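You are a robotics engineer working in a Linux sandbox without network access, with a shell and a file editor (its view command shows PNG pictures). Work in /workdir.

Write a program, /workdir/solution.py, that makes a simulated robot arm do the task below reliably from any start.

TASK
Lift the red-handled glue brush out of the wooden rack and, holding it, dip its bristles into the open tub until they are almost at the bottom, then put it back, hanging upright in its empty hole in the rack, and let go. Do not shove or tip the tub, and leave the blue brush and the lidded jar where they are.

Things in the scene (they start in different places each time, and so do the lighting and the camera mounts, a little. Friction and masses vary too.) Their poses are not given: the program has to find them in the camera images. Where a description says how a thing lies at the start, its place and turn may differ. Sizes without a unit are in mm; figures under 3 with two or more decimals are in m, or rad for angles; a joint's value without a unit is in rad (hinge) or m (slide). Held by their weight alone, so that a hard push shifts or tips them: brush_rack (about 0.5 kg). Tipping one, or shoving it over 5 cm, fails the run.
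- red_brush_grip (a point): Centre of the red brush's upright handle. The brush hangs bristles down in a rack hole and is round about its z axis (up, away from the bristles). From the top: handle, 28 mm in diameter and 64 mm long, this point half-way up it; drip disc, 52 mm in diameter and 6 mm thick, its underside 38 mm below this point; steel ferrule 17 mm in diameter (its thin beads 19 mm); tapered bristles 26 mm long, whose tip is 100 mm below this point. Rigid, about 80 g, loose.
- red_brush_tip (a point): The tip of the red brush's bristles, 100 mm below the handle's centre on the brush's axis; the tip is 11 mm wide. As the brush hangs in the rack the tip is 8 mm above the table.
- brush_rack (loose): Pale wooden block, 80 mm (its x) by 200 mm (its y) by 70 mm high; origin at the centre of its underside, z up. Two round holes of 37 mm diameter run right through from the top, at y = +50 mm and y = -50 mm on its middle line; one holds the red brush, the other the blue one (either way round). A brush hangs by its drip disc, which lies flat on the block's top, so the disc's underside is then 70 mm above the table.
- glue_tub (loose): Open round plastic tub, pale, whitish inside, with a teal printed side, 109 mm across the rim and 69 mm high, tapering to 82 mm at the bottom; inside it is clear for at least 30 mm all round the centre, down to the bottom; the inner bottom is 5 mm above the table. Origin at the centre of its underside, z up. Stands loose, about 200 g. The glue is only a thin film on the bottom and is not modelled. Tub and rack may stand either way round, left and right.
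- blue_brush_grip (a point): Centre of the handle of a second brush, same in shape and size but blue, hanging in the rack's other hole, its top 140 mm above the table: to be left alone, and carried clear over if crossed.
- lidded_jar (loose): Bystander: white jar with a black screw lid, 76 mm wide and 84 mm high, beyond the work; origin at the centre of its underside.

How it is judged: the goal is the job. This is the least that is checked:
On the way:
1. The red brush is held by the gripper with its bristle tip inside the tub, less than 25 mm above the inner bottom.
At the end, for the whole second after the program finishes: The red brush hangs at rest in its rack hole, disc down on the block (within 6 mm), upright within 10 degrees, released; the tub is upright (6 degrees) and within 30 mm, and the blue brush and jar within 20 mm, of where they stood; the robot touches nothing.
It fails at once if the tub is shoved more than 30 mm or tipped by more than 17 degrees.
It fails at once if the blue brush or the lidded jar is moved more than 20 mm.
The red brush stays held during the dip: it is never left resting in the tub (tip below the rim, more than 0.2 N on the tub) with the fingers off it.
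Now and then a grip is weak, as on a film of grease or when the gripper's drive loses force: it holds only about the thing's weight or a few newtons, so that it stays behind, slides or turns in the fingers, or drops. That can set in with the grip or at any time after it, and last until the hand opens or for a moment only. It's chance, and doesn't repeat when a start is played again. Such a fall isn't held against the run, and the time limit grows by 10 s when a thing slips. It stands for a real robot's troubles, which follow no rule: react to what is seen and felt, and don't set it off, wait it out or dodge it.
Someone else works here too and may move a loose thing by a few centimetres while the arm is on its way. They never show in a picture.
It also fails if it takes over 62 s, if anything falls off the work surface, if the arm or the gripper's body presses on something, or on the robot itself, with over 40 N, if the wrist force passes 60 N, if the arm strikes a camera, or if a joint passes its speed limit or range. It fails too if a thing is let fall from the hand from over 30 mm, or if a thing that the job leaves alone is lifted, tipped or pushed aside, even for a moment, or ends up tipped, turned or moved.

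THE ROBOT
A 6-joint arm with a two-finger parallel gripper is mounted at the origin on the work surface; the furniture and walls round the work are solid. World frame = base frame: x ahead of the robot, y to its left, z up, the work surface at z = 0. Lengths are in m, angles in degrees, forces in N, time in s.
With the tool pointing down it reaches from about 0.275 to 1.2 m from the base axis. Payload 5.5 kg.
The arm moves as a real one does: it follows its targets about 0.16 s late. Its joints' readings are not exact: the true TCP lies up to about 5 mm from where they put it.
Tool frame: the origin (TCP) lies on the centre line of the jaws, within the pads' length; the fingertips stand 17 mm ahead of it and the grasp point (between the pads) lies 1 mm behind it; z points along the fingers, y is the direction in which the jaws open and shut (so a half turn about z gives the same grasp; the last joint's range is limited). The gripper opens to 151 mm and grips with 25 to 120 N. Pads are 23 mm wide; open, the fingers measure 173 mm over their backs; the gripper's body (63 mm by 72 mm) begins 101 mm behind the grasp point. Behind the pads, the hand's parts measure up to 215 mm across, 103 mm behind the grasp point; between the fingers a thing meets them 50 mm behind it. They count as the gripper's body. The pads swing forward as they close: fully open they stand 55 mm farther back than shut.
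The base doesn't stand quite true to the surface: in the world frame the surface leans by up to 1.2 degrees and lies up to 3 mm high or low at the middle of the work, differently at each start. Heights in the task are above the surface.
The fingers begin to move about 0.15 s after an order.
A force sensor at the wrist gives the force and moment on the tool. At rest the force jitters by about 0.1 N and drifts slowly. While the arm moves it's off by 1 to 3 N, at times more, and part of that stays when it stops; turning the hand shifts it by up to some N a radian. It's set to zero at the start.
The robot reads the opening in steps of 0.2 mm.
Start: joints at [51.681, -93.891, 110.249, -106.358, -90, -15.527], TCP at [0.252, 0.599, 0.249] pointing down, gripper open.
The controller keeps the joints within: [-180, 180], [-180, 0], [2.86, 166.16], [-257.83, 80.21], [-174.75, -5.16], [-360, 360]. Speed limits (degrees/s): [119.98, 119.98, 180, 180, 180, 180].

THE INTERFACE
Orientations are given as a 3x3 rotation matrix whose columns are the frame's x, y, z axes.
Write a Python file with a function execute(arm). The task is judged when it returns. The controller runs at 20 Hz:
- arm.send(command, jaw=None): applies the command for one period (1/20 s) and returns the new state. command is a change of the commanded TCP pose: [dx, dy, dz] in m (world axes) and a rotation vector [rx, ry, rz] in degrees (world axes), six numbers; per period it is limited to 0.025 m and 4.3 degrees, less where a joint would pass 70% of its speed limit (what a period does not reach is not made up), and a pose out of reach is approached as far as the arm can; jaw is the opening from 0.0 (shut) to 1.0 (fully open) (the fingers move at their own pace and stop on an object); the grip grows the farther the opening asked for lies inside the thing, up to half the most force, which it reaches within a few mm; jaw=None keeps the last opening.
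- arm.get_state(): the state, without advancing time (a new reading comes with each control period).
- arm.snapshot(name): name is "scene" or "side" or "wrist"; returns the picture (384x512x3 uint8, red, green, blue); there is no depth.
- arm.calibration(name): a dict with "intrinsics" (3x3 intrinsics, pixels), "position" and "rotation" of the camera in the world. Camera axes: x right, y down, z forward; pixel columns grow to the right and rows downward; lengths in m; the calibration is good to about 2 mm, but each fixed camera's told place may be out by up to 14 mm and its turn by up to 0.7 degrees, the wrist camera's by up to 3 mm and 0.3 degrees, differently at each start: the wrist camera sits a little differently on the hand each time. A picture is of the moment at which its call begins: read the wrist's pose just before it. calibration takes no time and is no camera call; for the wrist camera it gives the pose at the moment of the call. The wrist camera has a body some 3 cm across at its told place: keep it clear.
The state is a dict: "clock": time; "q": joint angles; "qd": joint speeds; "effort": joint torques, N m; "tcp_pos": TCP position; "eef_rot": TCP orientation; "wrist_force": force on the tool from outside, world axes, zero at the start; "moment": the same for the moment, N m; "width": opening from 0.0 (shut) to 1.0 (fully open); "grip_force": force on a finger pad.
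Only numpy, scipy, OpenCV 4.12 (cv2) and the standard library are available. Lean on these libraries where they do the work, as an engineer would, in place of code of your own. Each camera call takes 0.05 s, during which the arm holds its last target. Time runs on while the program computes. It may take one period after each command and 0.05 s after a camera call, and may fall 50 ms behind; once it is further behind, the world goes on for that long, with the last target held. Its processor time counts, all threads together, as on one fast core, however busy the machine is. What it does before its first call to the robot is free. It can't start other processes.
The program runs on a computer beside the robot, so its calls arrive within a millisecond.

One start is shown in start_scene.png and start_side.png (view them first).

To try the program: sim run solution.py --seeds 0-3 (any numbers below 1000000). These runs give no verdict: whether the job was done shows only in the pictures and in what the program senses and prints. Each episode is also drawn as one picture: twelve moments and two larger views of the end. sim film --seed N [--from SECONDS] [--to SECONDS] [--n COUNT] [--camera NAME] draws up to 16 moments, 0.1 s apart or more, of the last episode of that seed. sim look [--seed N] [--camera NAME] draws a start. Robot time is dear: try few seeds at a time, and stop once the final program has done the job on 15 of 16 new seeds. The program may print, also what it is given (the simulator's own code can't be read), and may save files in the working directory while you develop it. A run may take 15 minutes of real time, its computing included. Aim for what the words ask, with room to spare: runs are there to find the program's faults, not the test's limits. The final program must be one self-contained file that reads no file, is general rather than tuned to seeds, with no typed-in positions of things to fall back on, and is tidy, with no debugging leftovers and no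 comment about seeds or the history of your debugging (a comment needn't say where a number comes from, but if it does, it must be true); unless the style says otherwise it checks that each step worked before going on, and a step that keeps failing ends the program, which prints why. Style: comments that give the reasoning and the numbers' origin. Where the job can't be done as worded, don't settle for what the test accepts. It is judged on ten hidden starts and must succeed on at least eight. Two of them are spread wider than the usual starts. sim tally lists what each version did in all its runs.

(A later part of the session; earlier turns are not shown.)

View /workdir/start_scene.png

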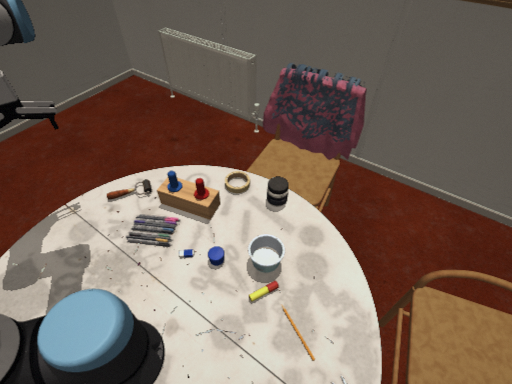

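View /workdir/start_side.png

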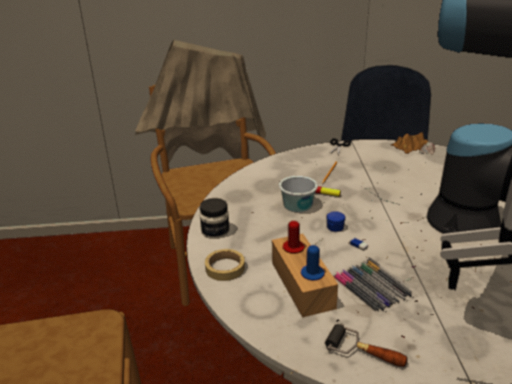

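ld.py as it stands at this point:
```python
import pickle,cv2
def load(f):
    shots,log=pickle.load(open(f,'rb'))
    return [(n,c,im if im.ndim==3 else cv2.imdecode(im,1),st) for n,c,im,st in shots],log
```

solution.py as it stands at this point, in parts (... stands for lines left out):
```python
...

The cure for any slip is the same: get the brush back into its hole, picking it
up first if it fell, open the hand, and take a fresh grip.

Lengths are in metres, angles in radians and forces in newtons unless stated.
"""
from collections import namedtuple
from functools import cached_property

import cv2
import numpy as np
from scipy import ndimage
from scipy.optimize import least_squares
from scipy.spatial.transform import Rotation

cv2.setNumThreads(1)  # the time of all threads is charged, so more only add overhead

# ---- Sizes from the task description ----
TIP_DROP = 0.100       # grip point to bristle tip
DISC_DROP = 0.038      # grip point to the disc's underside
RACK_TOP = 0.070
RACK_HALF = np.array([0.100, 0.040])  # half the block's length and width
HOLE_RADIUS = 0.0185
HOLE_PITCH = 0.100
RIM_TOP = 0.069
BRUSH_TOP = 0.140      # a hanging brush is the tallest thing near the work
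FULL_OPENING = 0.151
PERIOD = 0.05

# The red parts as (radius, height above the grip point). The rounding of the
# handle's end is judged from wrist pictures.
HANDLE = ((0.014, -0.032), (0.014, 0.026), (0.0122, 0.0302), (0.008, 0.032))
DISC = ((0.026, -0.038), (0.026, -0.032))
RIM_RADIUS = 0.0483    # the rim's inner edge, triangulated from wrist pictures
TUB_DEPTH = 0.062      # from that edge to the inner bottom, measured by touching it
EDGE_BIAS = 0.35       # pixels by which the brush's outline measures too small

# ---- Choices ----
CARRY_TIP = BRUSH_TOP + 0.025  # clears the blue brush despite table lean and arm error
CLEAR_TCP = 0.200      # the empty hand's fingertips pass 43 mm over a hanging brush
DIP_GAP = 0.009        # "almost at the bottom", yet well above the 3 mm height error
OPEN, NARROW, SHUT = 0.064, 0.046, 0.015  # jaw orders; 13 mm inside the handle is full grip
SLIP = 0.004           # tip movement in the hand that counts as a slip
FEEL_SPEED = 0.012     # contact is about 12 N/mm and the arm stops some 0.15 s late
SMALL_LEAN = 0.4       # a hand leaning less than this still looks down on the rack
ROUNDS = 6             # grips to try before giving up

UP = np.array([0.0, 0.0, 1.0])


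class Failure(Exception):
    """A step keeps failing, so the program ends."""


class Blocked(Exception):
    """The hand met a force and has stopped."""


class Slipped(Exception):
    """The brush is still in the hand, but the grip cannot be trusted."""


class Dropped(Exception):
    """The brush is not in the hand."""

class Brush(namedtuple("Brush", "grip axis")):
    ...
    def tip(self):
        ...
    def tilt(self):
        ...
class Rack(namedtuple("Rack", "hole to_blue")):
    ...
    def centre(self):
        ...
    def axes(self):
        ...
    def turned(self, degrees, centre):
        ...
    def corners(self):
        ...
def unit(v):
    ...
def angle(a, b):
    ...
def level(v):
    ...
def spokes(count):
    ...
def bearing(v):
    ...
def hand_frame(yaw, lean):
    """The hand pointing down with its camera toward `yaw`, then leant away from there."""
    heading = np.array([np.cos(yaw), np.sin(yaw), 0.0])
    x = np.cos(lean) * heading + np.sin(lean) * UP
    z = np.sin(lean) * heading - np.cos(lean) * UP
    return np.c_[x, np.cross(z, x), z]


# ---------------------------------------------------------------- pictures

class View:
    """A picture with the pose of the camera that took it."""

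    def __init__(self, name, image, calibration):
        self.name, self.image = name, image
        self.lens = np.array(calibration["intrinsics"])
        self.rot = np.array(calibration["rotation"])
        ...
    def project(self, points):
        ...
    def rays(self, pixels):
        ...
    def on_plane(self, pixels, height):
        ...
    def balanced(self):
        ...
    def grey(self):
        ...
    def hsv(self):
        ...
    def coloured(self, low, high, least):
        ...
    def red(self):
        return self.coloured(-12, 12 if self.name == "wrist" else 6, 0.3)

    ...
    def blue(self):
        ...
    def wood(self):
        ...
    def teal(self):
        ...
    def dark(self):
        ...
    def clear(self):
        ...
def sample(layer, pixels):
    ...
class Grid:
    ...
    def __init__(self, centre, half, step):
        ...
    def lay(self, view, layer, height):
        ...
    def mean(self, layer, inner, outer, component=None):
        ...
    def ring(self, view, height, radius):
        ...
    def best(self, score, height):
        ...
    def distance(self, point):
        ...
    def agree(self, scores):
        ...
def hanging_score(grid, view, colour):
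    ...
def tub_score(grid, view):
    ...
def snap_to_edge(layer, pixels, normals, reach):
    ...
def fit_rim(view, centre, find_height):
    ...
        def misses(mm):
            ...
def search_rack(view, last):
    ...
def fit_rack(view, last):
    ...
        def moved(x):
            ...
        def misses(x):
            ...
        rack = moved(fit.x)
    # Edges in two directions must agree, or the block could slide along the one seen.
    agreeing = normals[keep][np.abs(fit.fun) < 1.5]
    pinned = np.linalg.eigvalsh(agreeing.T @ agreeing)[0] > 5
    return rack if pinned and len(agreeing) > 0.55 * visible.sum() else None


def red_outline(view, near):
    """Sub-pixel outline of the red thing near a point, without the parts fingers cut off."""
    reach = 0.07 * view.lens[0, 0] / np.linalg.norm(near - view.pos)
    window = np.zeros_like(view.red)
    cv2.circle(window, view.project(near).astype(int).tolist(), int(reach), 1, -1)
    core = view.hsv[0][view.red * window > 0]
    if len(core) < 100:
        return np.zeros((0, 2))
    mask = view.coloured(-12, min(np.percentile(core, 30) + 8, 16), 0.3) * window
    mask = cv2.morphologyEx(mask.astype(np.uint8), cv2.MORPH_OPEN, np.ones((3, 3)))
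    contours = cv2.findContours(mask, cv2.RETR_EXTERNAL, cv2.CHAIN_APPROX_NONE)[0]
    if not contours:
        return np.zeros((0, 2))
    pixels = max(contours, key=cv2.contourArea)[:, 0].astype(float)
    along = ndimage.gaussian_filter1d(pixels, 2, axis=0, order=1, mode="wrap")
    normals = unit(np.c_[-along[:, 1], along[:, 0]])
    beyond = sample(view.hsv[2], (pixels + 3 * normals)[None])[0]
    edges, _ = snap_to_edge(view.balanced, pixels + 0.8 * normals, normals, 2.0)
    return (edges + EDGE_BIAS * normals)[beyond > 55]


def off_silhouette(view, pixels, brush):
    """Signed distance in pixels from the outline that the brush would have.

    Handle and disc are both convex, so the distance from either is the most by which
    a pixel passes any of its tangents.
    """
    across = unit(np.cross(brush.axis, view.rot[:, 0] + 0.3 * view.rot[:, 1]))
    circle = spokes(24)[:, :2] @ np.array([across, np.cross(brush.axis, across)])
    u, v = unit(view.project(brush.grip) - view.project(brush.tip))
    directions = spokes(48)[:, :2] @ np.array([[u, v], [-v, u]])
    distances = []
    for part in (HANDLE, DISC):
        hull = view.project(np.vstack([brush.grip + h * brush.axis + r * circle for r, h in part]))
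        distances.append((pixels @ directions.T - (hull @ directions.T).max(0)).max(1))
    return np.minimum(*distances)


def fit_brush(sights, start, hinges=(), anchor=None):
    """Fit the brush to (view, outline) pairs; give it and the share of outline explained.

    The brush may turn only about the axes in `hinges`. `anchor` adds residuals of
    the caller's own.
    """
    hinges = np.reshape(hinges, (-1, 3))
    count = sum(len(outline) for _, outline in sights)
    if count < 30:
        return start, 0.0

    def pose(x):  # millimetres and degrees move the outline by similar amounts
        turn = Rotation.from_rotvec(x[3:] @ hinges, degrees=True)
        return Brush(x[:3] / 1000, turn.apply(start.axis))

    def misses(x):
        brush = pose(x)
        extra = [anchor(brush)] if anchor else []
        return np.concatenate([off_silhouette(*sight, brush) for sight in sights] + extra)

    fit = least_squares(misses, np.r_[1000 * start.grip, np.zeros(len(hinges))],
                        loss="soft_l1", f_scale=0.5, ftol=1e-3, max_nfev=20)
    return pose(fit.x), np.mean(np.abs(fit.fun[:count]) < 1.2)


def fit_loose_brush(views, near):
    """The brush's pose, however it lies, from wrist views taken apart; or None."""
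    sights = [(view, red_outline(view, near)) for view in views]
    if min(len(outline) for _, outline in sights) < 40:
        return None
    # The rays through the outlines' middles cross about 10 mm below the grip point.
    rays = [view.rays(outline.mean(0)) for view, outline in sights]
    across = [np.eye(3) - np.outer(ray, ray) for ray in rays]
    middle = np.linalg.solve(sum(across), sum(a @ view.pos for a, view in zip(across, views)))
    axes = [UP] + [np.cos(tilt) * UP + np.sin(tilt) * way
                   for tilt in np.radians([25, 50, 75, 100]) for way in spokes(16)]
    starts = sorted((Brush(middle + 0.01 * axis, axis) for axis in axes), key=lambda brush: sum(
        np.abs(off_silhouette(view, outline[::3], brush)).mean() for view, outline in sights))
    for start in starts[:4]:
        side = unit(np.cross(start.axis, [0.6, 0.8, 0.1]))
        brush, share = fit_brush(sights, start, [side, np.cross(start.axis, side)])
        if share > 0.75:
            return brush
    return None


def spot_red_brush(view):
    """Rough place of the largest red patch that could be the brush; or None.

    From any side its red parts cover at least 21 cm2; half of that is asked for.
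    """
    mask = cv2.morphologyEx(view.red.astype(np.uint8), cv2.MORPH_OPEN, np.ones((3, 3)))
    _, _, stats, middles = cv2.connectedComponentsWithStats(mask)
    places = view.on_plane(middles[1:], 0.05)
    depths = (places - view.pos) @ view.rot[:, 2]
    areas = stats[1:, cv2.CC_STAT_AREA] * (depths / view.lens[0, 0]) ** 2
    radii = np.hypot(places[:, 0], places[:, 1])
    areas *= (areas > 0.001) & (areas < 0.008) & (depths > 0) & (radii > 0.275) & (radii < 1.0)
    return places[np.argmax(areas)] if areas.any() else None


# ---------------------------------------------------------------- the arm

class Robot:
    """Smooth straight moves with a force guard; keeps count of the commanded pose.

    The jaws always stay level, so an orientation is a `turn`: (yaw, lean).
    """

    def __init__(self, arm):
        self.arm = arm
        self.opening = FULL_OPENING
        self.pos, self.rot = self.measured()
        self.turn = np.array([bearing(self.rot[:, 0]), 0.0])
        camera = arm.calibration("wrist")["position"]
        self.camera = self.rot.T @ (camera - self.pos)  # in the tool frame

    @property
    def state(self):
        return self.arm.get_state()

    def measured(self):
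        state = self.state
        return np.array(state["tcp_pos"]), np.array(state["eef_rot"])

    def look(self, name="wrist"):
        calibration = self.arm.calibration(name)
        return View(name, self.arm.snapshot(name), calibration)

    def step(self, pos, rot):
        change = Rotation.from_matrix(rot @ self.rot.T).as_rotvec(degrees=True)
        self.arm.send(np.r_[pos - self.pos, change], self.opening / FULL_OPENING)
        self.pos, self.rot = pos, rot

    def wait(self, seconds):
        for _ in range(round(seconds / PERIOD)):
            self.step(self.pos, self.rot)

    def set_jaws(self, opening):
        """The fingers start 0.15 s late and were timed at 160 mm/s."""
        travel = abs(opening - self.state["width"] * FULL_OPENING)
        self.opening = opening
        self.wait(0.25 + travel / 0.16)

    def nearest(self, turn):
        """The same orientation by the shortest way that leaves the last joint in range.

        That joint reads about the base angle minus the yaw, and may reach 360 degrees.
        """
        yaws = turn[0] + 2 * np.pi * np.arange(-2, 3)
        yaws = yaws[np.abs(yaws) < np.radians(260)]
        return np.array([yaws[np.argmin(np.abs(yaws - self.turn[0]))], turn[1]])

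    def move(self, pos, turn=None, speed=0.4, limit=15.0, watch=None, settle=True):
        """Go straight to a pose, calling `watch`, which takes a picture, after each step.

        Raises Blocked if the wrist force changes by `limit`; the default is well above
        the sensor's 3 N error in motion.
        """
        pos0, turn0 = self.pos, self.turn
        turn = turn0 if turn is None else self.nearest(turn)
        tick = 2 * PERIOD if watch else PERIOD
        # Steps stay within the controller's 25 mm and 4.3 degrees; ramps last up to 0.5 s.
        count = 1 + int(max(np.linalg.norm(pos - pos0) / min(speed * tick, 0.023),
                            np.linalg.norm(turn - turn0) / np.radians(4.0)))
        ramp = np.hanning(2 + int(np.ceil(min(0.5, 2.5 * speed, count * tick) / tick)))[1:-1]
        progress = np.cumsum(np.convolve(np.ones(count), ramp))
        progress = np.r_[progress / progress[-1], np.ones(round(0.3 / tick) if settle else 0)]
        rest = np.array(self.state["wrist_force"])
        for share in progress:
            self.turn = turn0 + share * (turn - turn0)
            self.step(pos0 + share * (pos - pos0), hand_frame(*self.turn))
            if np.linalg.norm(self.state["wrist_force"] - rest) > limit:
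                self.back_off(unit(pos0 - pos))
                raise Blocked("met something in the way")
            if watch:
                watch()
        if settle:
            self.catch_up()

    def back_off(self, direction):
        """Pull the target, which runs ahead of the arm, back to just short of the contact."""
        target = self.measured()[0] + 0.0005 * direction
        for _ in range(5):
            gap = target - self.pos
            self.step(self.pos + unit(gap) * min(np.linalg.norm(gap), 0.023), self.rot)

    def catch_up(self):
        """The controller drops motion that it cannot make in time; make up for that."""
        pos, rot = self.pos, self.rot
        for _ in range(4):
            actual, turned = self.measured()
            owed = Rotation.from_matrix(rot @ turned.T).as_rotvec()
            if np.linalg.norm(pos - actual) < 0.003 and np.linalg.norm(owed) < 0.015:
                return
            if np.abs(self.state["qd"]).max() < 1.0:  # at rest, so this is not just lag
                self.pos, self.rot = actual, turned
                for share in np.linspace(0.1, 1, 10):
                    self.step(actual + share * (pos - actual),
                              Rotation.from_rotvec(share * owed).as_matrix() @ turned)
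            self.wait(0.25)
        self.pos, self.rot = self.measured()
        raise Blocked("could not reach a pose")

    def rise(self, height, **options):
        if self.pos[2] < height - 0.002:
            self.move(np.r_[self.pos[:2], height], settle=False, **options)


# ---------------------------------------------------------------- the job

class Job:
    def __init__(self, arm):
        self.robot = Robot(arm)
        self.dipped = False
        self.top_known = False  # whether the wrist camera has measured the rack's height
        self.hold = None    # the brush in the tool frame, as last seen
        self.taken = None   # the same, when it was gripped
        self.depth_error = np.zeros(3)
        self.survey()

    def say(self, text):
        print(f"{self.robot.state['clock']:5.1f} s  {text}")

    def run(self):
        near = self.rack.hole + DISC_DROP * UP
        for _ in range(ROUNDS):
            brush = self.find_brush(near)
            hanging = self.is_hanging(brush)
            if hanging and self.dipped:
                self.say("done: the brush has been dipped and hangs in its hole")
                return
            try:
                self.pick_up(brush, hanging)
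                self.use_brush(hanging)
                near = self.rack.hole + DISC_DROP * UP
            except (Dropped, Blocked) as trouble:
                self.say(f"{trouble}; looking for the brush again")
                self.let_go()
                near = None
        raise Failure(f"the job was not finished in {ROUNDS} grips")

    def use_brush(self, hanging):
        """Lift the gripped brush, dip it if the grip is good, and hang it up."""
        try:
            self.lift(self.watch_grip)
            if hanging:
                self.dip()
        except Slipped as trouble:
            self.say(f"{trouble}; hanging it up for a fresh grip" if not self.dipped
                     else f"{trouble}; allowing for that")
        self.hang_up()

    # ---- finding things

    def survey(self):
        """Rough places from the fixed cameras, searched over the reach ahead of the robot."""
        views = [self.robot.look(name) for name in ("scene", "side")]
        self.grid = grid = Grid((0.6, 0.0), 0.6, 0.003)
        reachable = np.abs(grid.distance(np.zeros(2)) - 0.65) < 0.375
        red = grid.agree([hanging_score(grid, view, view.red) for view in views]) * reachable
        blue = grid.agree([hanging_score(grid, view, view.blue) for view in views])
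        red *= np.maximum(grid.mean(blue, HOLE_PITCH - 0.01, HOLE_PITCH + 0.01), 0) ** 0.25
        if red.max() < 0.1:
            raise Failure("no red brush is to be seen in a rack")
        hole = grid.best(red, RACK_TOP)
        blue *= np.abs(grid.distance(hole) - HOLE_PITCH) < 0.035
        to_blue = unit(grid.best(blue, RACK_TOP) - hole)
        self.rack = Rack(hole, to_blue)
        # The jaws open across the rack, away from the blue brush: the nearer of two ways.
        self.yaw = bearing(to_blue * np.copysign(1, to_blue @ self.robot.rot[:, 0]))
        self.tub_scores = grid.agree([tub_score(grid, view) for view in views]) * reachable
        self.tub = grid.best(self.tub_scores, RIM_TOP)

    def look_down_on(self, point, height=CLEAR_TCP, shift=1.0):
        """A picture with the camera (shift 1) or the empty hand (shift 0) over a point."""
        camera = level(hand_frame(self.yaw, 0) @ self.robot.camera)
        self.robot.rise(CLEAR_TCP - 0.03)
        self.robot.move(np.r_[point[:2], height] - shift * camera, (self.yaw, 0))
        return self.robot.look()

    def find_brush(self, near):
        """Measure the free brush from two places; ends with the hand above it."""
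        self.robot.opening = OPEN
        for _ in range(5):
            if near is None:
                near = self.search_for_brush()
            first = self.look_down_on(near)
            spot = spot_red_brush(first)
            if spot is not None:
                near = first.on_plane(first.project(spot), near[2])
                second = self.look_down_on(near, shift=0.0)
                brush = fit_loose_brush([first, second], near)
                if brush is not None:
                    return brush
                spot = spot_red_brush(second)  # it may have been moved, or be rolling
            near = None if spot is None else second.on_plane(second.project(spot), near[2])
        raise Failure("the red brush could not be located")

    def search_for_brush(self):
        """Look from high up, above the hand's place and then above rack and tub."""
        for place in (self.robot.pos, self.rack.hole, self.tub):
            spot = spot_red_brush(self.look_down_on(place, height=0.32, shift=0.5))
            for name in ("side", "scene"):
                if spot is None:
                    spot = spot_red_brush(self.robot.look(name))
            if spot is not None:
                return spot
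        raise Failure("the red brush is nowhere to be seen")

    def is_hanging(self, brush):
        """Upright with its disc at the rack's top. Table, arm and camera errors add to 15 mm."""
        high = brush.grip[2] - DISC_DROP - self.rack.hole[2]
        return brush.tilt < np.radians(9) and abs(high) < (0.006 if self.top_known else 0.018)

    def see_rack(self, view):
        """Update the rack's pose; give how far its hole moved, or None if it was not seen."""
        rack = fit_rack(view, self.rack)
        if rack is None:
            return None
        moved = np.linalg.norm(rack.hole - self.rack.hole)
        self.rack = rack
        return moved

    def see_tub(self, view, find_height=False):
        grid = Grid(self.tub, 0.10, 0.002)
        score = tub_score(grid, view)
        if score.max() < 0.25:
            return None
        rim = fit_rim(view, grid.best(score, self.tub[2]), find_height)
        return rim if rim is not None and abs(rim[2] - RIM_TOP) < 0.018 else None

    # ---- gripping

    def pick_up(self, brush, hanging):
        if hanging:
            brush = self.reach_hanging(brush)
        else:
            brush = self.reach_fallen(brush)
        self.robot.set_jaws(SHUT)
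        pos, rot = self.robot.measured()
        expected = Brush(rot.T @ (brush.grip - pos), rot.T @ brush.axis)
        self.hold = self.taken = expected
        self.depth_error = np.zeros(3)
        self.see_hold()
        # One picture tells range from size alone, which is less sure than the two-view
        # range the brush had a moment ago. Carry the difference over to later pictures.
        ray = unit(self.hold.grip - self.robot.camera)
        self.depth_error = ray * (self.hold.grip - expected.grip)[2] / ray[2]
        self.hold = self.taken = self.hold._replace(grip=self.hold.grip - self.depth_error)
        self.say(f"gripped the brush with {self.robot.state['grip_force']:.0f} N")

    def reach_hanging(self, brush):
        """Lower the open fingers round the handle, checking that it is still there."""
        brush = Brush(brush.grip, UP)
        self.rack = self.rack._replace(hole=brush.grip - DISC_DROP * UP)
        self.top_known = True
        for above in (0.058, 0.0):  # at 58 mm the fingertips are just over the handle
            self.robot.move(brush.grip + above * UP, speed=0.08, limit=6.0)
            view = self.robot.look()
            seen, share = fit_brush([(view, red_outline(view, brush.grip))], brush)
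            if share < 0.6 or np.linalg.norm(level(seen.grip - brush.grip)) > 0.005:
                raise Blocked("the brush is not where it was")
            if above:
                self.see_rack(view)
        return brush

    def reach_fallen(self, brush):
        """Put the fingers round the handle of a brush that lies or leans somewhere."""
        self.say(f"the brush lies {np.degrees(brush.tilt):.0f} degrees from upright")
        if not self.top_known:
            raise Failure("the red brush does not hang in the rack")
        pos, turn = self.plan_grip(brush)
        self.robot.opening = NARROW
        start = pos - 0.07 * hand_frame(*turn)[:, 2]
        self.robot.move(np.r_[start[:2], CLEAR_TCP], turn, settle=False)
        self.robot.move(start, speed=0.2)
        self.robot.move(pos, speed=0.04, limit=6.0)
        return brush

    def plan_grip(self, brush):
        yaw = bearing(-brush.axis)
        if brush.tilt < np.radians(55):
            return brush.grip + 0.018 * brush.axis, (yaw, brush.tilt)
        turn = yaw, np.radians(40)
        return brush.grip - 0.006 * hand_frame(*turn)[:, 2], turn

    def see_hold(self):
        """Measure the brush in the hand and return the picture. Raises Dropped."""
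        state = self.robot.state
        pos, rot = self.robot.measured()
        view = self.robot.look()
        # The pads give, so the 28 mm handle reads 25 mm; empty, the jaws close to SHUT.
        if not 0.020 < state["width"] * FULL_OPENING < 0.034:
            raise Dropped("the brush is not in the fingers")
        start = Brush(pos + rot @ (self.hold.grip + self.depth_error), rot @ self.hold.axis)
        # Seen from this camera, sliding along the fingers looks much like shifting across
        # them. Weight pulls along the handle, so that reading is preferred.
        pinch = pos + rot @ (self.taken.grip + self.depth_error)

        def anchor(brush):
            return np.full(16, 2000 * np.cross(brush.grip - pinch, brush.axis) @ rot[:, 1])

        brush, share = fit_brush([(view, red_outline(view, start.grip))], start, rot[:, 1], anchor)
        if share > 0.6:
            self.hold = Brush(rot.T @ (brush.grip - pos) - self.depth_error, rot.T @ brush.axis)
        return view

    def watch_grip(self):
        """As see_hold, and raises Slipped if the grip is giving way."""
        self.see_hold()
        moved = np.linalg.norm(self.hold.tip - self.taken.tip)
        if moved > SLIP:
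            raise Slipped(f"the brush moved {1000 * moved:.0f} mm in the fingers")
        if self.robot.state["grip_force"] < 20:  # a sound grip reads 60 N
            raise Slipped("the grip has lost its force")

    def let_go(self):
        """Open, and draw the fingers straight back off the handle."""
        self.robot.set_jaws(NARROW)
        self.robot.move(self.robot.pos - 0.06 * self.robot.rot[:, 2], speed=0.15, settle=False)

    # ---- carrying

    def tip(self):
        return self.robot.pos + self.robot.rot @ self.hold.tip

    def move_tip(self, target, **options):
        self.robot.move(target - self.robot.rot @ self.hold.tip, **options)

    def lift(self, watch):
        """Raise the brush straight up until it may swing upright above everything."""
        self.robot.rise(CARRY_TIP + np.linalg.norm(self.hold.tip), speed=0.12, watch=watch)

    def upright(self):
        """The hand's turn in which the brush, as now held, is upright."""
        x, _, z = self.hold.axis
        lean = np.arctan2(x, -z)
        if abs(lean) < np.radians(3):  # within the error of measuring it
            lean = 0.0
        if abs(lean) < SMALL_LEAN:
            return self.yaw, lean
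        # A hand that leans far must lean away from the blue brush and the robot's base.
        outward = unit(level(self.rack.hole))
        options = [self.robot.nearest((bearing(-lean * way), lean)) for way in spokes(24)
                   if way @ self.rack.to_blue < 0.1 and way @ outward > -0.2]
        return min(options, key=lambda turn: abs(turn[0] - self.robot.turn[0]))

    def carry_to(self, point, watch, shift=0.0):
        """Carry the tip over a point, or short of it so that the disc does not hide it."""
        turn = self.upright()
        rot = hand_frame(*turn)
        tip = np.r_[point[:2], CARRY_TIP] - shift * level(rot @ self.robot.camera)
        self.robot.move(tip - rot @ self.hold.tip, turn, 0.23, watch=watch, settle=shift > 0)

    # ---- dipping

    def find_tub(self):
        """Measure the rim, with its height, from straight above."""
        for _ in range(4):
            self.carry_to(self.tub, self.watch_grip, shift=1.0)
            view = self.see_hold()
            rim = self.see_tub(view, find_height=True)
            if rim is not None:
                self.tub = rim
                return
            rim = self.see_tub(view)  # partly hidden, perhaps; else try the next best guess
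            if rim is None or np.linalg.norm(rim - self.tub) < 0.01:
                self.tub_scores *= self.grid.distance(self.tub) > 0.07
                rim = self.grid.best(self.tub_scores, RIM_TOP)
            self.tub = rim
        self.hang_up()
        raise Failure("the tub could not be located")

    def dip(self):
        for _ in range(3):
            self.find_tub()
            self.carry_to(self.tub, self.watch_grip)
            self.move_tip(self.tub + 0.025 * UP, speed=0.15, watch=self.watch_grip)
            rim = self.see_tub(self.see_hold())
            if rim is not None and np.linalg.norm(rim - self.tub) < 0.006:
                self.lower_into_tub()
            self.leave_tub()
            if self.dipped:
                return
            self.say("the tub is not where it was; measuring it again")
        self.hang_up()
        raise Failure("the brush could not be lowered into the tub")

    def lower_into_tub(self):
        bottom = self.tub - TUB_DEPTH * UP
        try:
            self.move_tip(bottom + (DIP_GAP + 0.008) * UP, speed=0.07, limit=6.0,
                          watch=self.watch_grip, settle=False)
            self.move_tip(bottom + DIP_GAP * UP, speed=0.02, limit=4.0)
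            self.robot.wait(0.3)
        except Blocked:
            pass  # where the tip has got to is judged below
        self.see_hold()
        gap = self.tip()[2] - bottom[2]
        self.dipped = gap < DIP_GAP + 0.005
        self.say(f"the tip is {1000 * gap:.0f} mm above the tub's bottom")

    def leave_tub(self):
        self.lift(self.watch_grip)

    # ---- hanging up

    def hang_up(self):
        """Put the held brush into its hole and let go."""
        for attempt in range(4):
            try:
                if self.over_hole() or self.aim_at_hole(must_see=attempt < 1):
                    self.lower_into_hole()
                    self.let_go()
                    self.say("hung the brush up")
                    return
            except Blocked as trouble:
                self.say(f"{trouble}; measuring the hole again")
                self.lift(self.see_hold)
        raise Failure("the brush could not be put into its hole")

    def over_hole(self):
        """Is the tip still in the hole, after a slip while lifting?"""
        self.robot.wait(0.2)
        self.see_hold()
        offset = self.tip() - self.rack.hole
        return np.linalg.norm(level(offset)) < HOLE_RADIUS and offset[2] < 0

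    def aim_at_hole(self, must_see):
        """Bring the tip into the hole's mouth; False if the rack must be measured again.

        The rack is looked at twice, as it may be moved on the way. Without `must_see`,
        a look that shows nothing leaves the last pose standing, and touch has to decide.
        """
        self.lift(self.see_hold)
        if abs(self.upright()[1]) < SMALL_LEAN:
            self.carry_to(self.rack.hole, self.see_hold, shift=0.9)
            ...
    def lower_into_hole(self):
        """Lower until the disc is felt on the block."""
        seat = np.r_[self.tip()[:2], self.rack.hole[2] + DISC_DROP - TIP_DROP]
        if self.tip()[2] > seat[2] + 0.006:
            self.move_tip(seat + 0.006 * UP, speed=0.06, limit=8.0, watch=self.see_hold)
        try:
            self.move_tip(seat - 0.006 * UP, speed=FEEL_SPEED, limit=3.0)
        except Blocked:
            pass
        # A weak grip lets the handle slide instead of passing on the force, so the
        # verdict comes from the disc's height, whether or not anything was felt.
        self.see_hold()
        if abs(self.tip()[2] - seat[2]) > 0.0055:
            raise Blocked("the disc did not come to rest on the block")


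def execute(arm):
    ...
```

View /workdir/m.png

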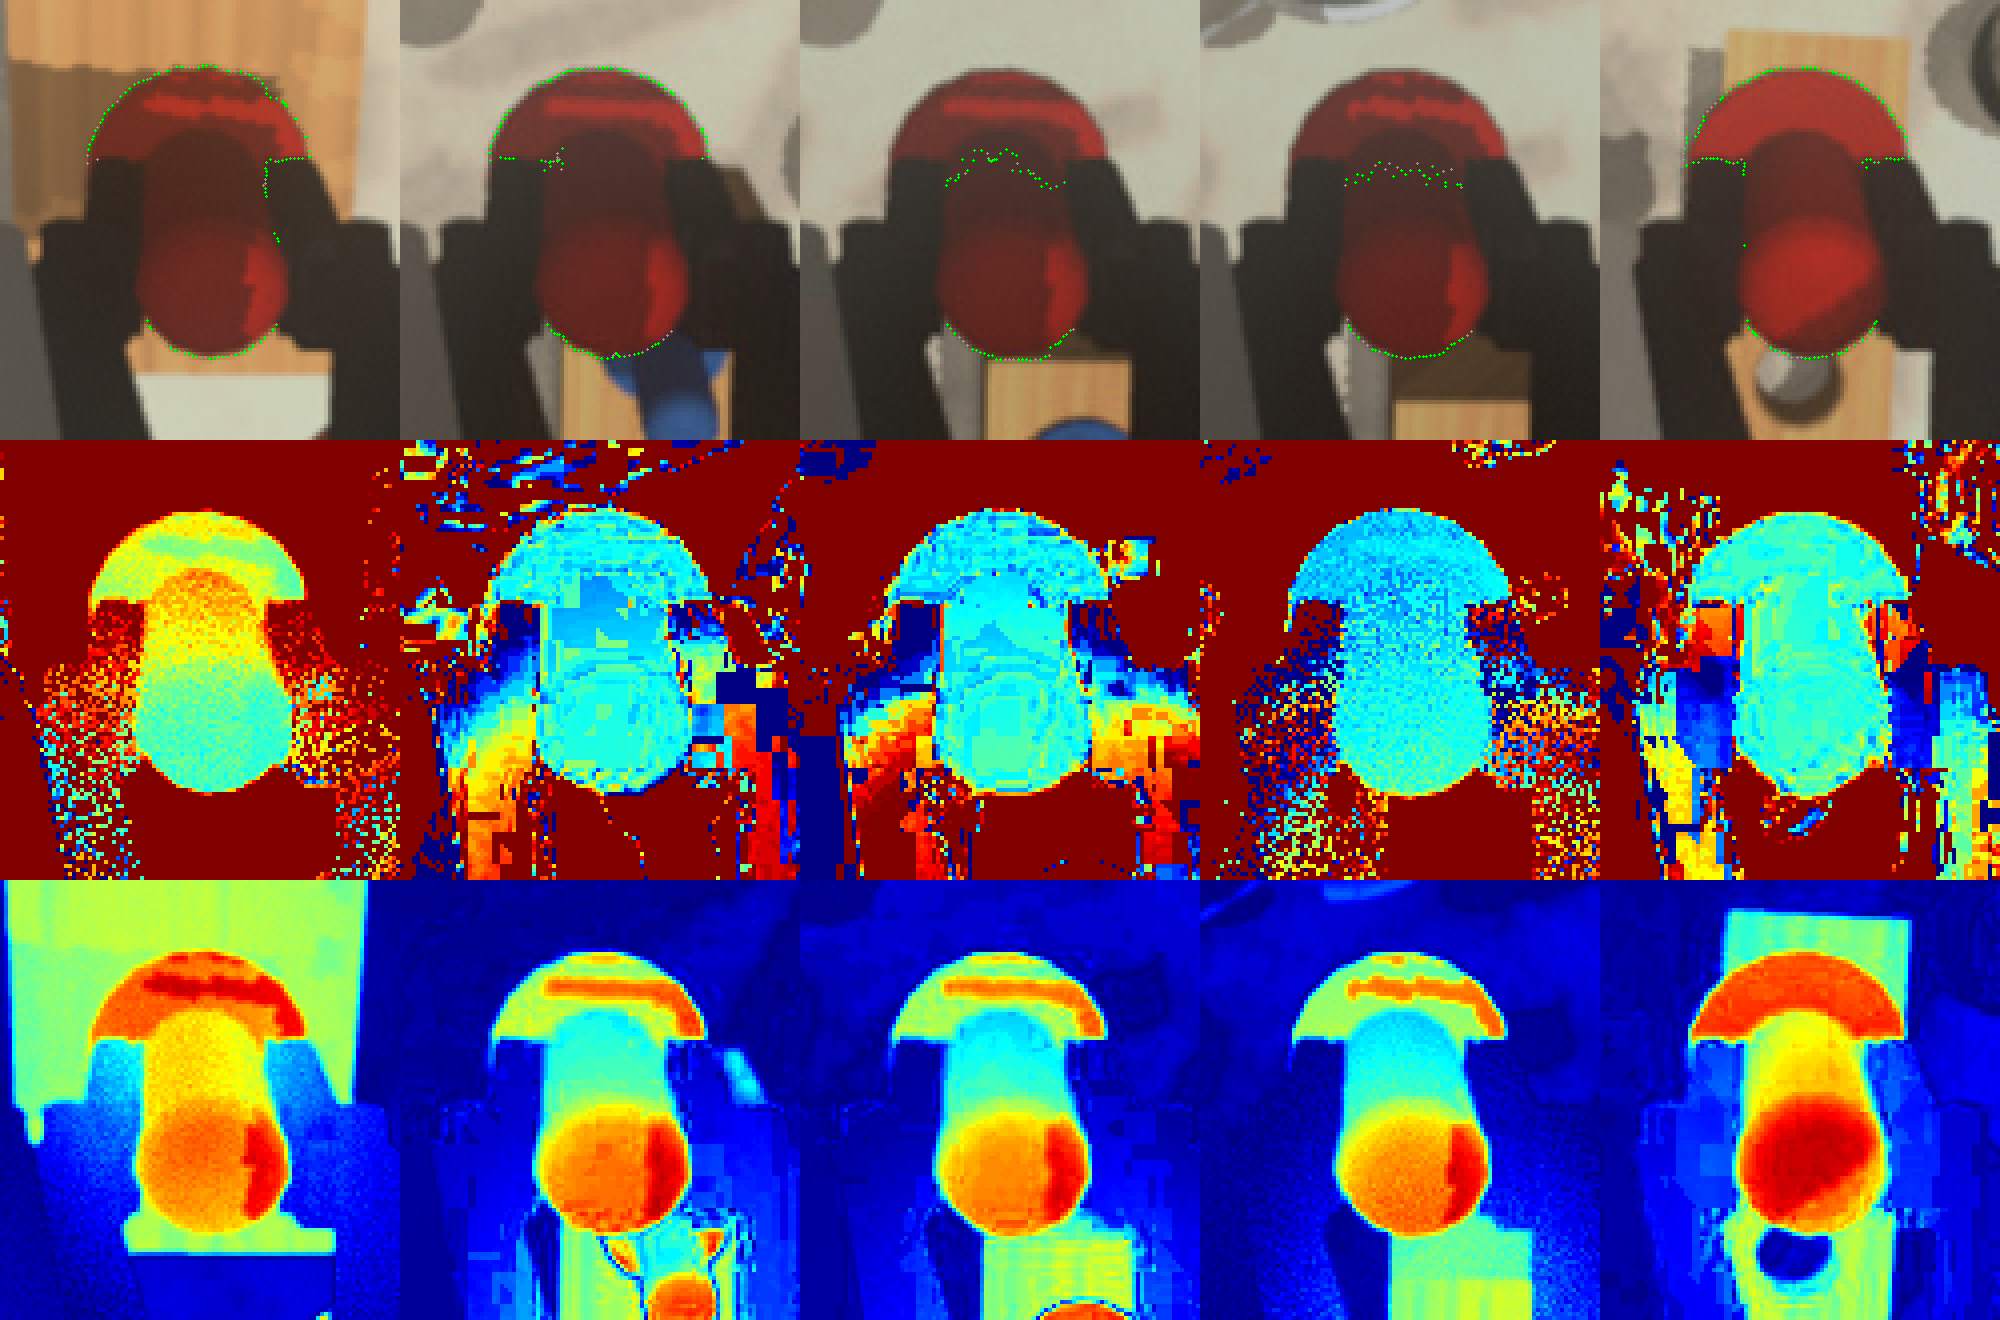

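```bash
cd /workdir; python3 - <<'E'
exec(open('ed.py').read())
cut("def red_outline","def off_silhouette",'''def red_outline(view, near):
    """Sub-pixel outline of the red thing near a point, without the parts fingers cut off."""
    reach = 0.075 * view.lens[0, 0] / np.linalg.norm(near - view.pos)
    window = np.zeros_like(view.red)
    cv2.circle(window, view.project(near).astype(int).tolist(), int(reach), 1, -1)
    core = view.hsv[0][view.red * window > 0]
    if len(core) < 100:
        return np.zeros((0, 2))
    # Haze on the lens pales the brush and shifts its hue, so the limits follow the picture.
    mask = view.coloured(-12, min(np.percentile(core, 30) + 8, 16), 0.2) * window
    mask = cv2.morphologyEx(mask.astype(np.uint8), cv2.MORPH_OPEN, np.ones((3, 3)))
    mask = cv2.morphologyEx(mask, cv2.MORPH_CLOSE, np.ones((5, 5)))
    contours = cv2.findContours(mask, cv2.RETR_EXTERNAL, cv2.CHAIN_APPROX_NONE)[0]
    if not contours:
        return np.zeros((0, 2))
    pixels = max(contours, key=cv2.contourArea)[:, 0].astype(float)
    along = ndimage.gaussian_filter1d(pixels, 2, axis=0, order=1, mode="wrap")
    normals = unit(np.c_[-along[:, 1], along[:, 0]])
    edges, strength = snap_to_edge(view.balanced, pixels + 0.8 * normals, normals, 2.0)
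    either_side = np.array([edges - 2 * normals, edges + 2.5 * normals])
    (inside, beyond), (_, colour) = sample(view.grey, either_side), sample(view.hsv[1], either_side)
    finger = (beyond < inside + 6) & (colour < 0.4)  # colourless, and no brighter than the brush
    return (edges + EDGE_BIAS * normals)[~finger & (strength > 1.5)]


''')
rep('''    """Signed distance in pixels from the outline that the brush would have.

    Handle and disc are both convex, so the distance from either is the most by which
    a pixel passes any of its tangents.
    """''','''    """Signed distances in pixels from the outlines that handle and disc would have.

    Both are convex, so the distance is the most by which a pixel passes any tangent.
    The smaller of the two is the distance from the brush's outline.
    """''')
rep("    return np.minimum(*distances)","    return np.array(distances)")
cut("def fit_brush","def fit_loose_brush",'''def fit_brush(sights, start, hinges=(), anchor=None):
    """Fit the brush to (view, outline) pairs; None if the outlines do not bear it out.

    The brush may turn only about the axes in `hinges`. `anchor` adds residuals of
    the caller's own.
    """
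    hinges = np.reshape(hinges, (-1, 3))

    def pose(x):  # millimetres and degrees move the outline by similar amounts
        turn = Rotation.from_rotvec(x[3:] @ hinges, degrees=True)
        return Brush(x[:3] / 1000, turn.apply(start.axis))

    def distances(x):
        return np.hstack([off_silhouette(*sight, pose(x)) for sight in sights])

    def misses(x):
        return np.r_[distances(x).min(0)[used], anchor(pose(x)) if anchor else []]

    x = np.r_[1000 * start.grip, np.zeros(len(hinges))]
    used = np.ones(sum(len(outline) for _, outline in sights), bool)
    for _ in range(2):  # the second pass is without stray points
        if used.sum() < 40:
            return None
        x = least_squares(misses, x, loss="soft_l1", f_scale=0.5, ftol=2e-3, max_nfev=15).x
        apart = distances(x)
        used = np.abs(apart.min(0)) < 1.3
    on_handle, on_disc = np.sum(np.abs(apart[:, used]) < 1.3, axis=1)
    whole = on_disc >= 20 and on_handle >= (8 if len(hinges) else 0)  # a tilt takes both to show
    return pose(x) if whole and used.mean() > 0.7 else None


''')
rep('''        np.abs(off_silhouette(view, outline[::3], brush)).mean() for view, outline in sights))''','''        np.abs(off_silhouette(view, outline[::3], brush).min(0)).mean()
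        for view, outline in sights))''')
rep('''        brush, share = fit_brush(sights, start, [side, np.cross(start.axis, side)])
        if share > 0.75:''','''        brush = fit_brush(sights, start, [side, np.cross(start.axis, side)])
        if brush is not None:''')
rep("self.coloured(-12, 12 if self.name == \"wrist\" else 6, 0.3)","self.coloured(-12, 12 if self.name == \"wrist\" else 6, 0.25)")
rep('''    def nearest(self, turn):''','''    def grip(self):
        """Close, slowly at the last: the pads swing forward and would ram the brush down."""
        self.set_jaws(HANDLE_WIDTH + 0.006, wait=False)
        for self.opening in np.arange(self.opening, HANDLE_WIDTH - 0.007, -0.002):
            self.wait(PERIOD)
        self.opening = SHUT
        self.wait(0.3)

    def nearest(self, turn):''')
rep('''    def set_jaws(self, opening):''','''    def set_jaws(self, opening, wait=True):''')
rep("self.wait(0.25 + travel / 0.16)","self.wait(travel / 0.16 + (0.25 if wait else 0))")
rep("TIP_DROP = 0.100 ","HANDLE_WIDTH = 0.028\nTIP_DROP = 0.100 ")
rep("FULL_OPENING = 0.151","JAR_RADIUS, JAR_TOP = 0.038, 0.084\nFULL_OPENING = 0.151")
rep("FEEL_SPEED = 0.012     # contact is about 12 N/mm and the arm stops some 0.15 s late","""# Contact was measured at 12 N/mm, and the arm runs on for about 0.08 s after feeling it.
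FEEL_SPEED = 0.012     # where contact is meant: peaks near 15 N
WARY_SPEED = 0.035     # where contact is possible: well short of the 60 N limit""")
rep('''UP = np.array([0.0, 0.0, 1.0])
''','''UP = np.array([0.0, 0.0, 1.0])

# The hand at the NARROW opening, for clearance checks: points round rectangular sections
# (z, half x, inner y, outer y) in the tool frame. Pads and body are as described, the
# links between them as judged from pictures.
HAND = np.array([(x, side * y, z) for z, half, inner, outer in (
    (0.017, 0.012, 0.023, 0.032), (0.0, 0.012, 0.023, 0.034), (-0.018, 0.012, 0.023, 0.040),
    (-0.040, 0.018, 0.025, 0.056), (-0.070, 0.020, 0.0, 0.056), (-0.101, 0.036, 0.0, 0.056),
    (-0.150, 0.036, 0.0, 0.040), (-0.200, 0.040, 0.0, 0.040), (-0.280, 0.050, 0.0, 0.050))
    for x in (-half, 0, half) for y in (inner, (inner + outer) / 2, outer) for side in (-1, 1)])
WRIST_BEHIND = 0.382   # TCP to the wrist's centre, from the arm's joint readings
''')
cut("    def run(self):","    def use_brush",'''    def run(self):
        near = self.rack.hole + DISC_DROP * UP
        for _ in range(ROUNDS):
            brush, view = self.find_brush(near)
            hanging = self.is_hanging(brush, view)
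            if hanging and self.dipped:
                self.say("done: the brush has been dipped and hangs in its hole")
                return
            try:
                self.take_hold(self.reach_hanging(brush) if hanging else self.reach_fallen(brush))
                self.use_brush(hanging)
                near = self.rack.hole + DISC_DROP * UP
            except Blocked as trouble:
                self.say(f"{trouble}; measuring the brush again")
                self.let_go()
                near = brush.grip
            except Dropped:
                self.say("the brush is not in the fingers; looking for it")
                self.let_go()
                near = None
        raise Failure(f"the job was not finished in {ROUNDS} grips")

''')
rep('''        except Slipped as trouble:
            self.say(f"{trouble}; hanging it up for a fresh grip" if not self.dipped
                     else f"{trouble}; allowing for that")
''','''        except (Slipped, Blocked) as trouble:
            self.say(f"{trouble}; taking the brush to the rack")
''')
rep('''        self.tub = grid.best(self.tub_scores, RIM_TOP)

''','''        self.tub = grid.best(self.tub_scores, RIM_TOP)
        # The jar only has to be kept clear of. It is the black thing both cameras see.
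        black = [grid.mean(grid.lay(view, view.dark, JAR_TOP / 2), 0, JAR_RADIUS) for view in views]
        self.jar = grid.best(black[0] * black[1] * reachable, JAR_TOP)

''')
rep("Measure the free brush from two places; ends with the hand above it.","Measure the free brush from two places; gives it and a view of its surroundings.")
cut("            spot = spot_red_brush(first)","    def search_for_brush",'''            near = spot_red_brush(first, near[2])
            if near is not None:
                second = self.look_down_on(near, shift=0.0)
                brush = fit_loose_brush([first, second], near)
                if brush is not None:
                    return brush, first
                near = spot_red_brush(second, near[2])  # it may have been moved, or be rolling
        raise Failure("the red brush could not be located")

''')
rep("def spot_red_brush(view):","def spot_red_brush(view, height=0.05):")
rep("view.on_plane(middles[1:], 0.05)","view.on_plane(middles[1:], height)")
cut("    def is_hanging","    def see_rack",'''    def is_hanging(self, brush, view):
        """Is the brush upright in its hole, with its disc on the block?"""
        disc = brush.grip - DISC_DROP * UP
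        upright = brush.tilt < np.radians(8)
        # Table, arm and camera errors together put a true height out by up to 18 mm.
        if not self.top_known and upright and abs(disc[2] - RACK_TOP) < 0.018:
            self.rack, self.top_known = self.rack._replace(hole=disc), True
        if not self.top_known:
            raise Failure("the red brush does not hang in the rack")
        # The ferrule has 9 mm of play; a rack that is not made out may have been moved.
        play = 0.06 if self.see_rack(view) is None else 0.015
        offset = disc - self.rack.hole
        if upright and abs(offset[2]) < 0.005 and np.linalg.norm(level(offset)) < play:
            return True
        rim = self.see_tub(view)  # it may be in the way of a fallen brush
        self.tub = self.tub if rim is None else rim
        return False

''')
cut("    def pick_up","    def see_hold",'''    def see_again(self, brush):
        """Measure the brush on the way to it. Raises Blocked if it has moved."""
        view = self.robot.look()
        seen = fit_brush([(view, red_outline(view, brush.grip))], brush)
        # One picture tells direction well but range poorly, so only direction is compared.
        ray = unit(brush.grip - view.pos)
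        if seen is None or np.linalg.norm(np.cross(seen.grip - brush.grip, ray)) > 0.006:
            raise Blocked("the brush is not where it was")
        return seen

    def reach_hanging(self, brush):
        """Lower the open fingers round the handle."""
        brush = Brush(brush.grip, UP)
        for above in (0.058, 0.0):  # at 58 mm the fingertips are just over the handle
            self.robot.move(brush.grip + above * UP, speed=0.08, limit=6.0)
            self.see_again(brush)
        return brush

    def reach_fallen(self, brush):
        """Put the fingers round the handle of a brush that lies or leans somewhere."""
        self.say(f"the brush lies {np.degrees(brush.tilt):.0f} degrees from upright")
        pos, turn = self.plan_grip(brush)
        _, across, ahead = hand_frame(*turn).T
        self.robot.opening = NARROW
        start = pos - APPROACH * ahead
        self.robot.move(np.r_[start[:2], CLEAR_TCP], turn, settle=False)
        self.robot.move(start, speed=0.2)
        shift = across * ((self.see_again(brush).grip - brush.grip) @ across)
        try:
            self.robot.move(pos + shift, speed=WARY_SPEED, limit=5.0)
        except Blocked:
            if np.linalg.norm(self.robot.pos - pos) > 0.009:  # else the pads reach far enough
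                raise
        return brush._replace(grip=brush.grip + shift)

    def clearance(self, pos, turn, ground):
        """Roughly the least gap between the hand at a pose and the known things."""
        camera = self.robot.camera + 0.02 * np.r_[np.eye(3), -np.eye(3)]
        points = np.reshape(pos, (-1, 1, 3)) + np.r_[HAND, camera] @ hand_frame(*turn).T
        points = points.reshape(-1, 3)

        def radius(centre):
            return np.linalg.norm(points[:, :2] - centre[:2], axis=1)

        rack = self.rack
        beside_rack = (np.abs((points - rack.centre) @ rack.axes.T) - RACK_HALF).max(1)
        things = (  # (distance to the side, top); the jar's place is known less well
            (beside_rack, rack.hole[2]),
            (radius(rack.hole + HOLE_PITCH * rack.to_blue) - 0.025, BRUSH_TOP + 0.005),
            (np.abs(radius(self.tub) - RIM_RADIUS) - 0.006, self.tub[2] + 0.002),
            (radius(self.jar) - JAR_RADIUS - 0.01, JAR_TOP + 0.005))
        gaps = [np.maximum(beside, points[:, 2] - top).min() for beside, top in things]
        return min(*gaps, points[:, 2].min() - ground)

    def plan_grip(self, brush):
        """The best grip on a fallen brush, as (TCP position, turn).

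        The hand leans toward the handle's end. It then shares the brush's tilt with
        the lean it will need at the rack, and neither pose brings it near the table.
        """
        ground = min(brush.tip[2], *(brush.grip[2] + height * brush.axis[2]
                                     - radius * np.sin(brush.tilt)
                                     for radius, height in HANDLE + DISC))
        yaw = bearing(-brush.axis) if brush.tilt > np.radians(5) else self.yaw
        leans = np.radians(np.arange(0, 51, 10))
        options = []
        for lean, flip, along, back in product(leans, (0, 1), (0, 0.01, 0.02), (0, 0.004, 0.008)):
            left = abs(brush.tilt - lean)  # the lean that is left for the rack
            turn = self.robot.nearest((yaw + flip * np.pi, -lean if flip else lean))
            ahead = hand_frame(*turn)[:, 2]
            pos = brush.grip + along * brush.axis - back * ahead
            # Unflipped, the camera will hang below the hand, so less lean is possible.
            if left > np.radians(84 if flip else 66) or not wrist_has_room(pos, turn):
                continue
            path = pos - np.linspace(0, APPROACH, 5)[:, None] * ahead
            gap = self.clearance(path, turn, ground)
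            # In millimetres of clearance: prefer little lean left, a central grip, the
            # camera on the side from which it sees the disc, and a short way to turn.
            cost = (4 * left + 100 * along + 200 * back + 2 * flip
                    + 0.5 * abs(turn[0] - self.robot.turn[0]) - 1000 * min(gap, 0.004))
            if gap > -0.006:  # the model is a little too large
                options.append((cost, pos, turn))
        if not options:
            raise Failure("the brush lies where the hand cannot reach it safely")
        return min(options, key=lambda option: option[0])[1:]

    def take_hold(self, brush):
        """Close on the brush and learn how it sits in the hand."""
        self.robot.grip()
        pos, rot = self.robot.measured()
        expected = Brush(rot.T @ (brush.grip - pos), rot.T @ brush.axis)
        self.hold, self.range_error = expected, np.zeros(3)
        self.pinch = expected.grip - expected.axis * (expected.grip @ expected.axis)
        self.see_hold()
        # The range just measured from two places is surer than one picture's.
        # Carry the difference over to later pictures.
        ray = unit(self.hold.grip - self.robot.camera)
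        self.range_error = ray * (self.hold.grip - expected.grip)[2] / ray[2]
        self.hold = self.taken = self.hold._replace(grip=self.hold.grip - self.range_error)
        self.say(f"gripped the brush with {self.robot.state['grip_force']:.0f} N")

''')
cut("    def see_hold","    def let_go",'''    def see_hold(self):
        """Measure the brush in the hand and return the picture. Raises Dropped."""
        state = self.robot.state
        pos, rot = self.robot.measured()
        view = self.robot.look()
        # The pads give, so the 28 mm handle reads 25 mm; empty, the jaws close to SHUT.
        if not 0.020 < state["width"] * FULL_OPENING < 0.034:
            raise Dropped

        # To this camera, sliding along the fingers looks much like shifting across them.
        # A slipping handle slides through the pinch or turns about it, so that is preferred.
        def anchor(brush):
            miss = np.cross(brush.grip - pos - rot @ self.pinch, brush.axis) @ rot[:, 1]
            return np.full(16, 2000 * miss)

        start = Brush(pos + rot @ (self.hold.grip + self.range_error), rot @ self.hold.axis)
        brush = fit_brush([(view, red_outline(view, start.grip))], start, rot[:, 1], anchor)
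        if brush is not None and np.linalg.norm(brush.grip - pos) < 0.05:  # pads on the handle
            self.hold = Brush(rot.T @ (brush.grip - pos) - self.range_error, rot.T @ brush.axis)
        return view

    def watch_slide(self):
        """Raises Slipped if two pictures running show the brush moved in the fingers."""
        for _ in range(2):
            self.see_hold()
            moved = np.linalg.norm(self.hold.tip - self.taken.tip)
            if moved < SLIP:
                return
        raise Slipped(f"the brush moved {1000 * moved:.0f} mm in the fingers")

    def watch_grip(self):
        self.watch_slide()
        if self.robot.state["grip_force"] < 20:  # a sound grip reads 60 N
            raise Slipped("the grip has lost its force")

''')
rep("self.robot.move(self.robot.pos - 0.06 * self.robot.rot[:, 2], speed=0.15, settle=False)","self.robot.move(self.robot.pos - APPROACH * self.robot.rot[:, 2], speed=0.15, settle=False)")
rep("SLIP = 0.004 ","APPROACH = 0.060       # straight run of the fingers onto the handle and off it\nSLIP = 0.004 ")
rep("from functools import cached_property\n","from functools import cached_property\nfrom itertools import product\n")
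rep("        self.depth_error = np.zeros(3)\n        self.survey()","        self.pinch = None   # where the pads press on its axis, in the tool frame\n        self.range_error = None\n        self.survey()")
cut("        # A hand that leans far must","    def carry_to",'''        # A hand that leans far takes the nearest direction in which it has room at the rack.
        def cost(turn):
            seat = self.rack.hole + DISC_DROP * UP - hand_frame(*turn) @ self.hold.grip
            gap = self.clearance(seat, turn, 0.0) if wrist_has_room(seat, turn) else -1
            away = hand_frame(*turn)[:, 2] @ self.rack.to_blue > -0.2  # from the blue brush
            return abs(turn[0] - self.robot.turn[0]) - 1000 * min(gap, 0.01) - 5 * away

        return min((self.robot.nearest((self.robot.turn[0] + change, lean))
                    for change in np.radians(np.arange(-180, 180, 15))), key=cost)

''')
rep('''

# ---------------------------------------------------------------- pictures''','''

def wrist_has_room(pos, turn):
    """The arm is fully folded with its wrist 0.275 m from the base axis; stay well outside."""
    return np.linalg.norm(level(pos - WRIST_BEHIND * hand_frame(*turn)[:, 2])) > 0.35


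# ---------------------------------------------------------------- pictures''')
rep("            self.leave_tub()\n","            self.lift(self.watch_grip)\n")
cut("    def leave_tub","    # ---- hanging up",'''    def leave_tub(self):
        """After a slip in the tub, get the brush out without leaving it behind."""
        for opening in (0.036, NARROW, NARROW, NARROW):
            self.robot.wait(0.2)
            self.see_hold()
            offset = self.tip() - self.tub
            if np.linalg.norm(level(offset)) > RIM_RADIUS or offset[2] > 0:
                return
            slid = (self.pinch - self.hold.grip) @ self.hold.axis
            if offset[2] < 0.005 - TUB_DEPTH and slid > 0.012:
                # It stands on the bottom. If the pads slide back down the handle without
                # resistance the grip is still weak, and only a fresh one can lift it.
                try:
                    self.robot.move(self.robot.pos - slid * UP, speed=0.025, limit=4.0)
                    self.say("the brush stays behind in the tub; gripping it afresh")
                    self.robot.set_jaws(opening, wait=False)
                    self.robot.wait(0.15)
                    self.robot.grip()
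                except Blocked:
                    pass
                self.see_hold()
            self.taken = self.hold
            try:
                self.lift(self.watch_slide)
                return
            except Slipped as trouble:
                self.say(trouble)
        raise Failure("the brush could not be lifted out of the tub")

''')
rep('''        """Put the held brush into its hole and let go."""
''','''        """Put the held brush into its hole and let go."""
        self.leave_tub()
''')
rep('''        self.robot.wait(0.2)
        self.see_hold()
        offset = self.tip() - self.rack.hole''','''        offset = self.tip() - self.rack.hole''')
cut("        if self.tip()[2] > seat[2] + 0.006:","        try:\n            self.move_tip(seat - 0.006",'''        if self.tip()[2] > seat[2] + 0.005:
            self.move_tip(seat + 0.005 * UP, speed=WARY_SPEED, limit=6.0, settle=False)
''')
save()
E
cat > replay.py <<'E'
from solution import *
import solution as S, glob,time,sys
from ld import load
np.set_printoptions(precision=1,suppress=True,linewidth=220)
HAZE=float(sys.argv[1]) if len(sys.argv)>1 else 0
def hz(im): return im if not HAZE else np.clip(im*(1-HAZE)+HAZE*cv2.GaussianBlur(im,(0,0),25),0,255).astype(np.uint8)
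class Fake:
    def __init__(s,D): s.D={}; [s.D.setdefault(d[0],d) for d in D]; s.st=s.D['scene'][3]
    def get_state(s): return s.st
    def calibration(s,n): return s.D[n][1]
    def snapshot(s,n): return hz(s.D[n][2])
    def send(s,*a): return s.st
fb=S.fit_brush; cnt=[0,0]
def f2(*a):
    r=fb(*a); cnt[r is None]+=1; return r
S.fit_brush=f2
for f in sys.argv[2:] or sorted(glob.glob('d/r_*.pkl')):
    D,log=load(f)
    if len(D)<10: continue
    arm=Fake(D); j=Job(arm); j.robot.camera=np.array([.0844,-.0096,-.2059]); j.say=lambda t:0
    V=[View(d[0],hz(d[2]),d[1]) for d in D[2:4]]
    near=spot_red_brush(V[0],.108); b=fit_loose_brush(V,near)
    if b is None: print(f,'NO BRUSH'); continue
    hang=j.is_hanging(b,V[0])
    H=[d for d in D if d[0]=='wrist' and d[3]['grip_force']>3]
    arm.D['wrist']=H[0]; arm.st=H[0][3]; j.take_hold(Brush(b.grip,UP)); dev=[]; cnt[:]=0,0; t=time.process_time()
    for d in H:
        arm.D['wrist']=d; arm.st=d[3]; j.see_hold(); dev.append(np.linalg.norm(j.hold.tip-j.taken.tip)*1000)
    print(f[4:14],hang,'tilt',round(np.degrees(b.tilt),1),b.grip*1000,'jar',j.jar[:2]*1000,'rerr',round(j.range_error[2]*1000,1),'dev',np.percentile(dev,[50,90,100]),cnt,round((time.process_time()-t)/len(H),3))
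E
python3 replay.py; python3 replay.py 0.2
```

```text
4892297576 True tilt 0.3 [505.2  76.4 111.4] jar [648. -69.] rerr -0.3 dev [0.3 0.7 2.9] [39, 0] 0.031
4907683885 True tilt 0.6 [501.4 156.  109.1] jar [516.  21.] rerr -0.0 dev [0.2 0.4 1.4] [40, 0] 0.024
5926686526 True tilt 0.5 [517.5 -19.5 111.6] jar [633.   6.] rerr -0.6 dev [0.3 0.5 1.2] [131, 0] 0.021
5929358440 True tilt 0.4 [ 565.6 -190.8  108.7] jar [645. -63.] rerr -1.1 dev [0.5 0.7 1. ] [161, 0] 0.025
5939562912 True tilt 0.8 [493.4  32.8 109.4] jar [603. -39.] rerr -0.3 dev [0.4 0.7 0.9] [130, 0] 0.029
6051621089 True tilt 0.6 [476.   12.  107.8] jar [669.  -3.] rerr -1.2 dev [0.3 0.4 0.6] [129, 0] 0.022
6092125739 True tilt 1.0 [ 582.4 -211.7  111.2] jar [657. -30.] rerr -0.6 dev [0.8 1.1 1.2] [90, 0] 0.023
6122317745 True tilt 0.2 [515.8 211.4 106.1] jar [621. -36.] rerr -0.4 dev [ 1.1  1.4 10.5] [206, 0] 0.028
6133320330 True tilt 1.3 [456.6 131.3  99.7] jar [618. -36.] rerr 0.0 dev [0.2 0.2 1.2] [144, 4] 0.03
6164086303 True tilt 1.4 [543.  -29.  108.3] jar [648. -63.] rerr -0.9 dev [0.3 0.5 0.8] [134, 0] 0.021
4892297576 True tilt 0.7 [505.1  76.2 111. ] jar [  33. -579.] rerr -0.1 dev [0.3 0.7 2.5] [39, 0] 0.1
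4907683885 True tilt 0.6 [501.4 156.  109.1] jar [516.  30.] rerr -0.1 dev [0.2 0.3 1.2] [40, 0] 0.073
5926686526 True tilt 0.4 [517.4 -19.6 111.5] jar [444. 405.] rerr -0.5 dev [0.2 0.4 0.9] [131, 0] 0.083
5929358440 True tilt 1.4 [ 566.  -190.4  109.2] jar [645. -66.] rerr -1.3 dev [0.4 0.7 1.4] [155, 6] 0.087
5939562912 True tilt 0.8 [493.3  32.8 109.5] jar [  33. -579.] rerr -0.3 dev [0.4 0.6 0.9] [130, 0] 0.092
6051621089 True tilt 0.4 [475.8  12.  107.7] jar [  36. -585.] rerr -1.1 dev [0.2 0.4 0.6] [129, 0] 0.082
d/r_6092125739.pkl NO BRUSH
6122317745 True tilt 1.8 [514.7 211.4 107.1] jar [261. 261.] rerr -0.1 dev [ 1.   1.4 10.5] [206, 0] 0.085
6133320330 True tilt 0.6 [457.1 131.8 101.1] jar [582. -39.] rerr -0.2 dev [0.1 0.2 1.1] [145, 3] 0.094
6164086303 True tilt 0.5 [544.  -28.9 109.2] jar [642. -60.] rerr -1.0 dev [0.3 0.5 0.8] [134, 0] 0.07
```

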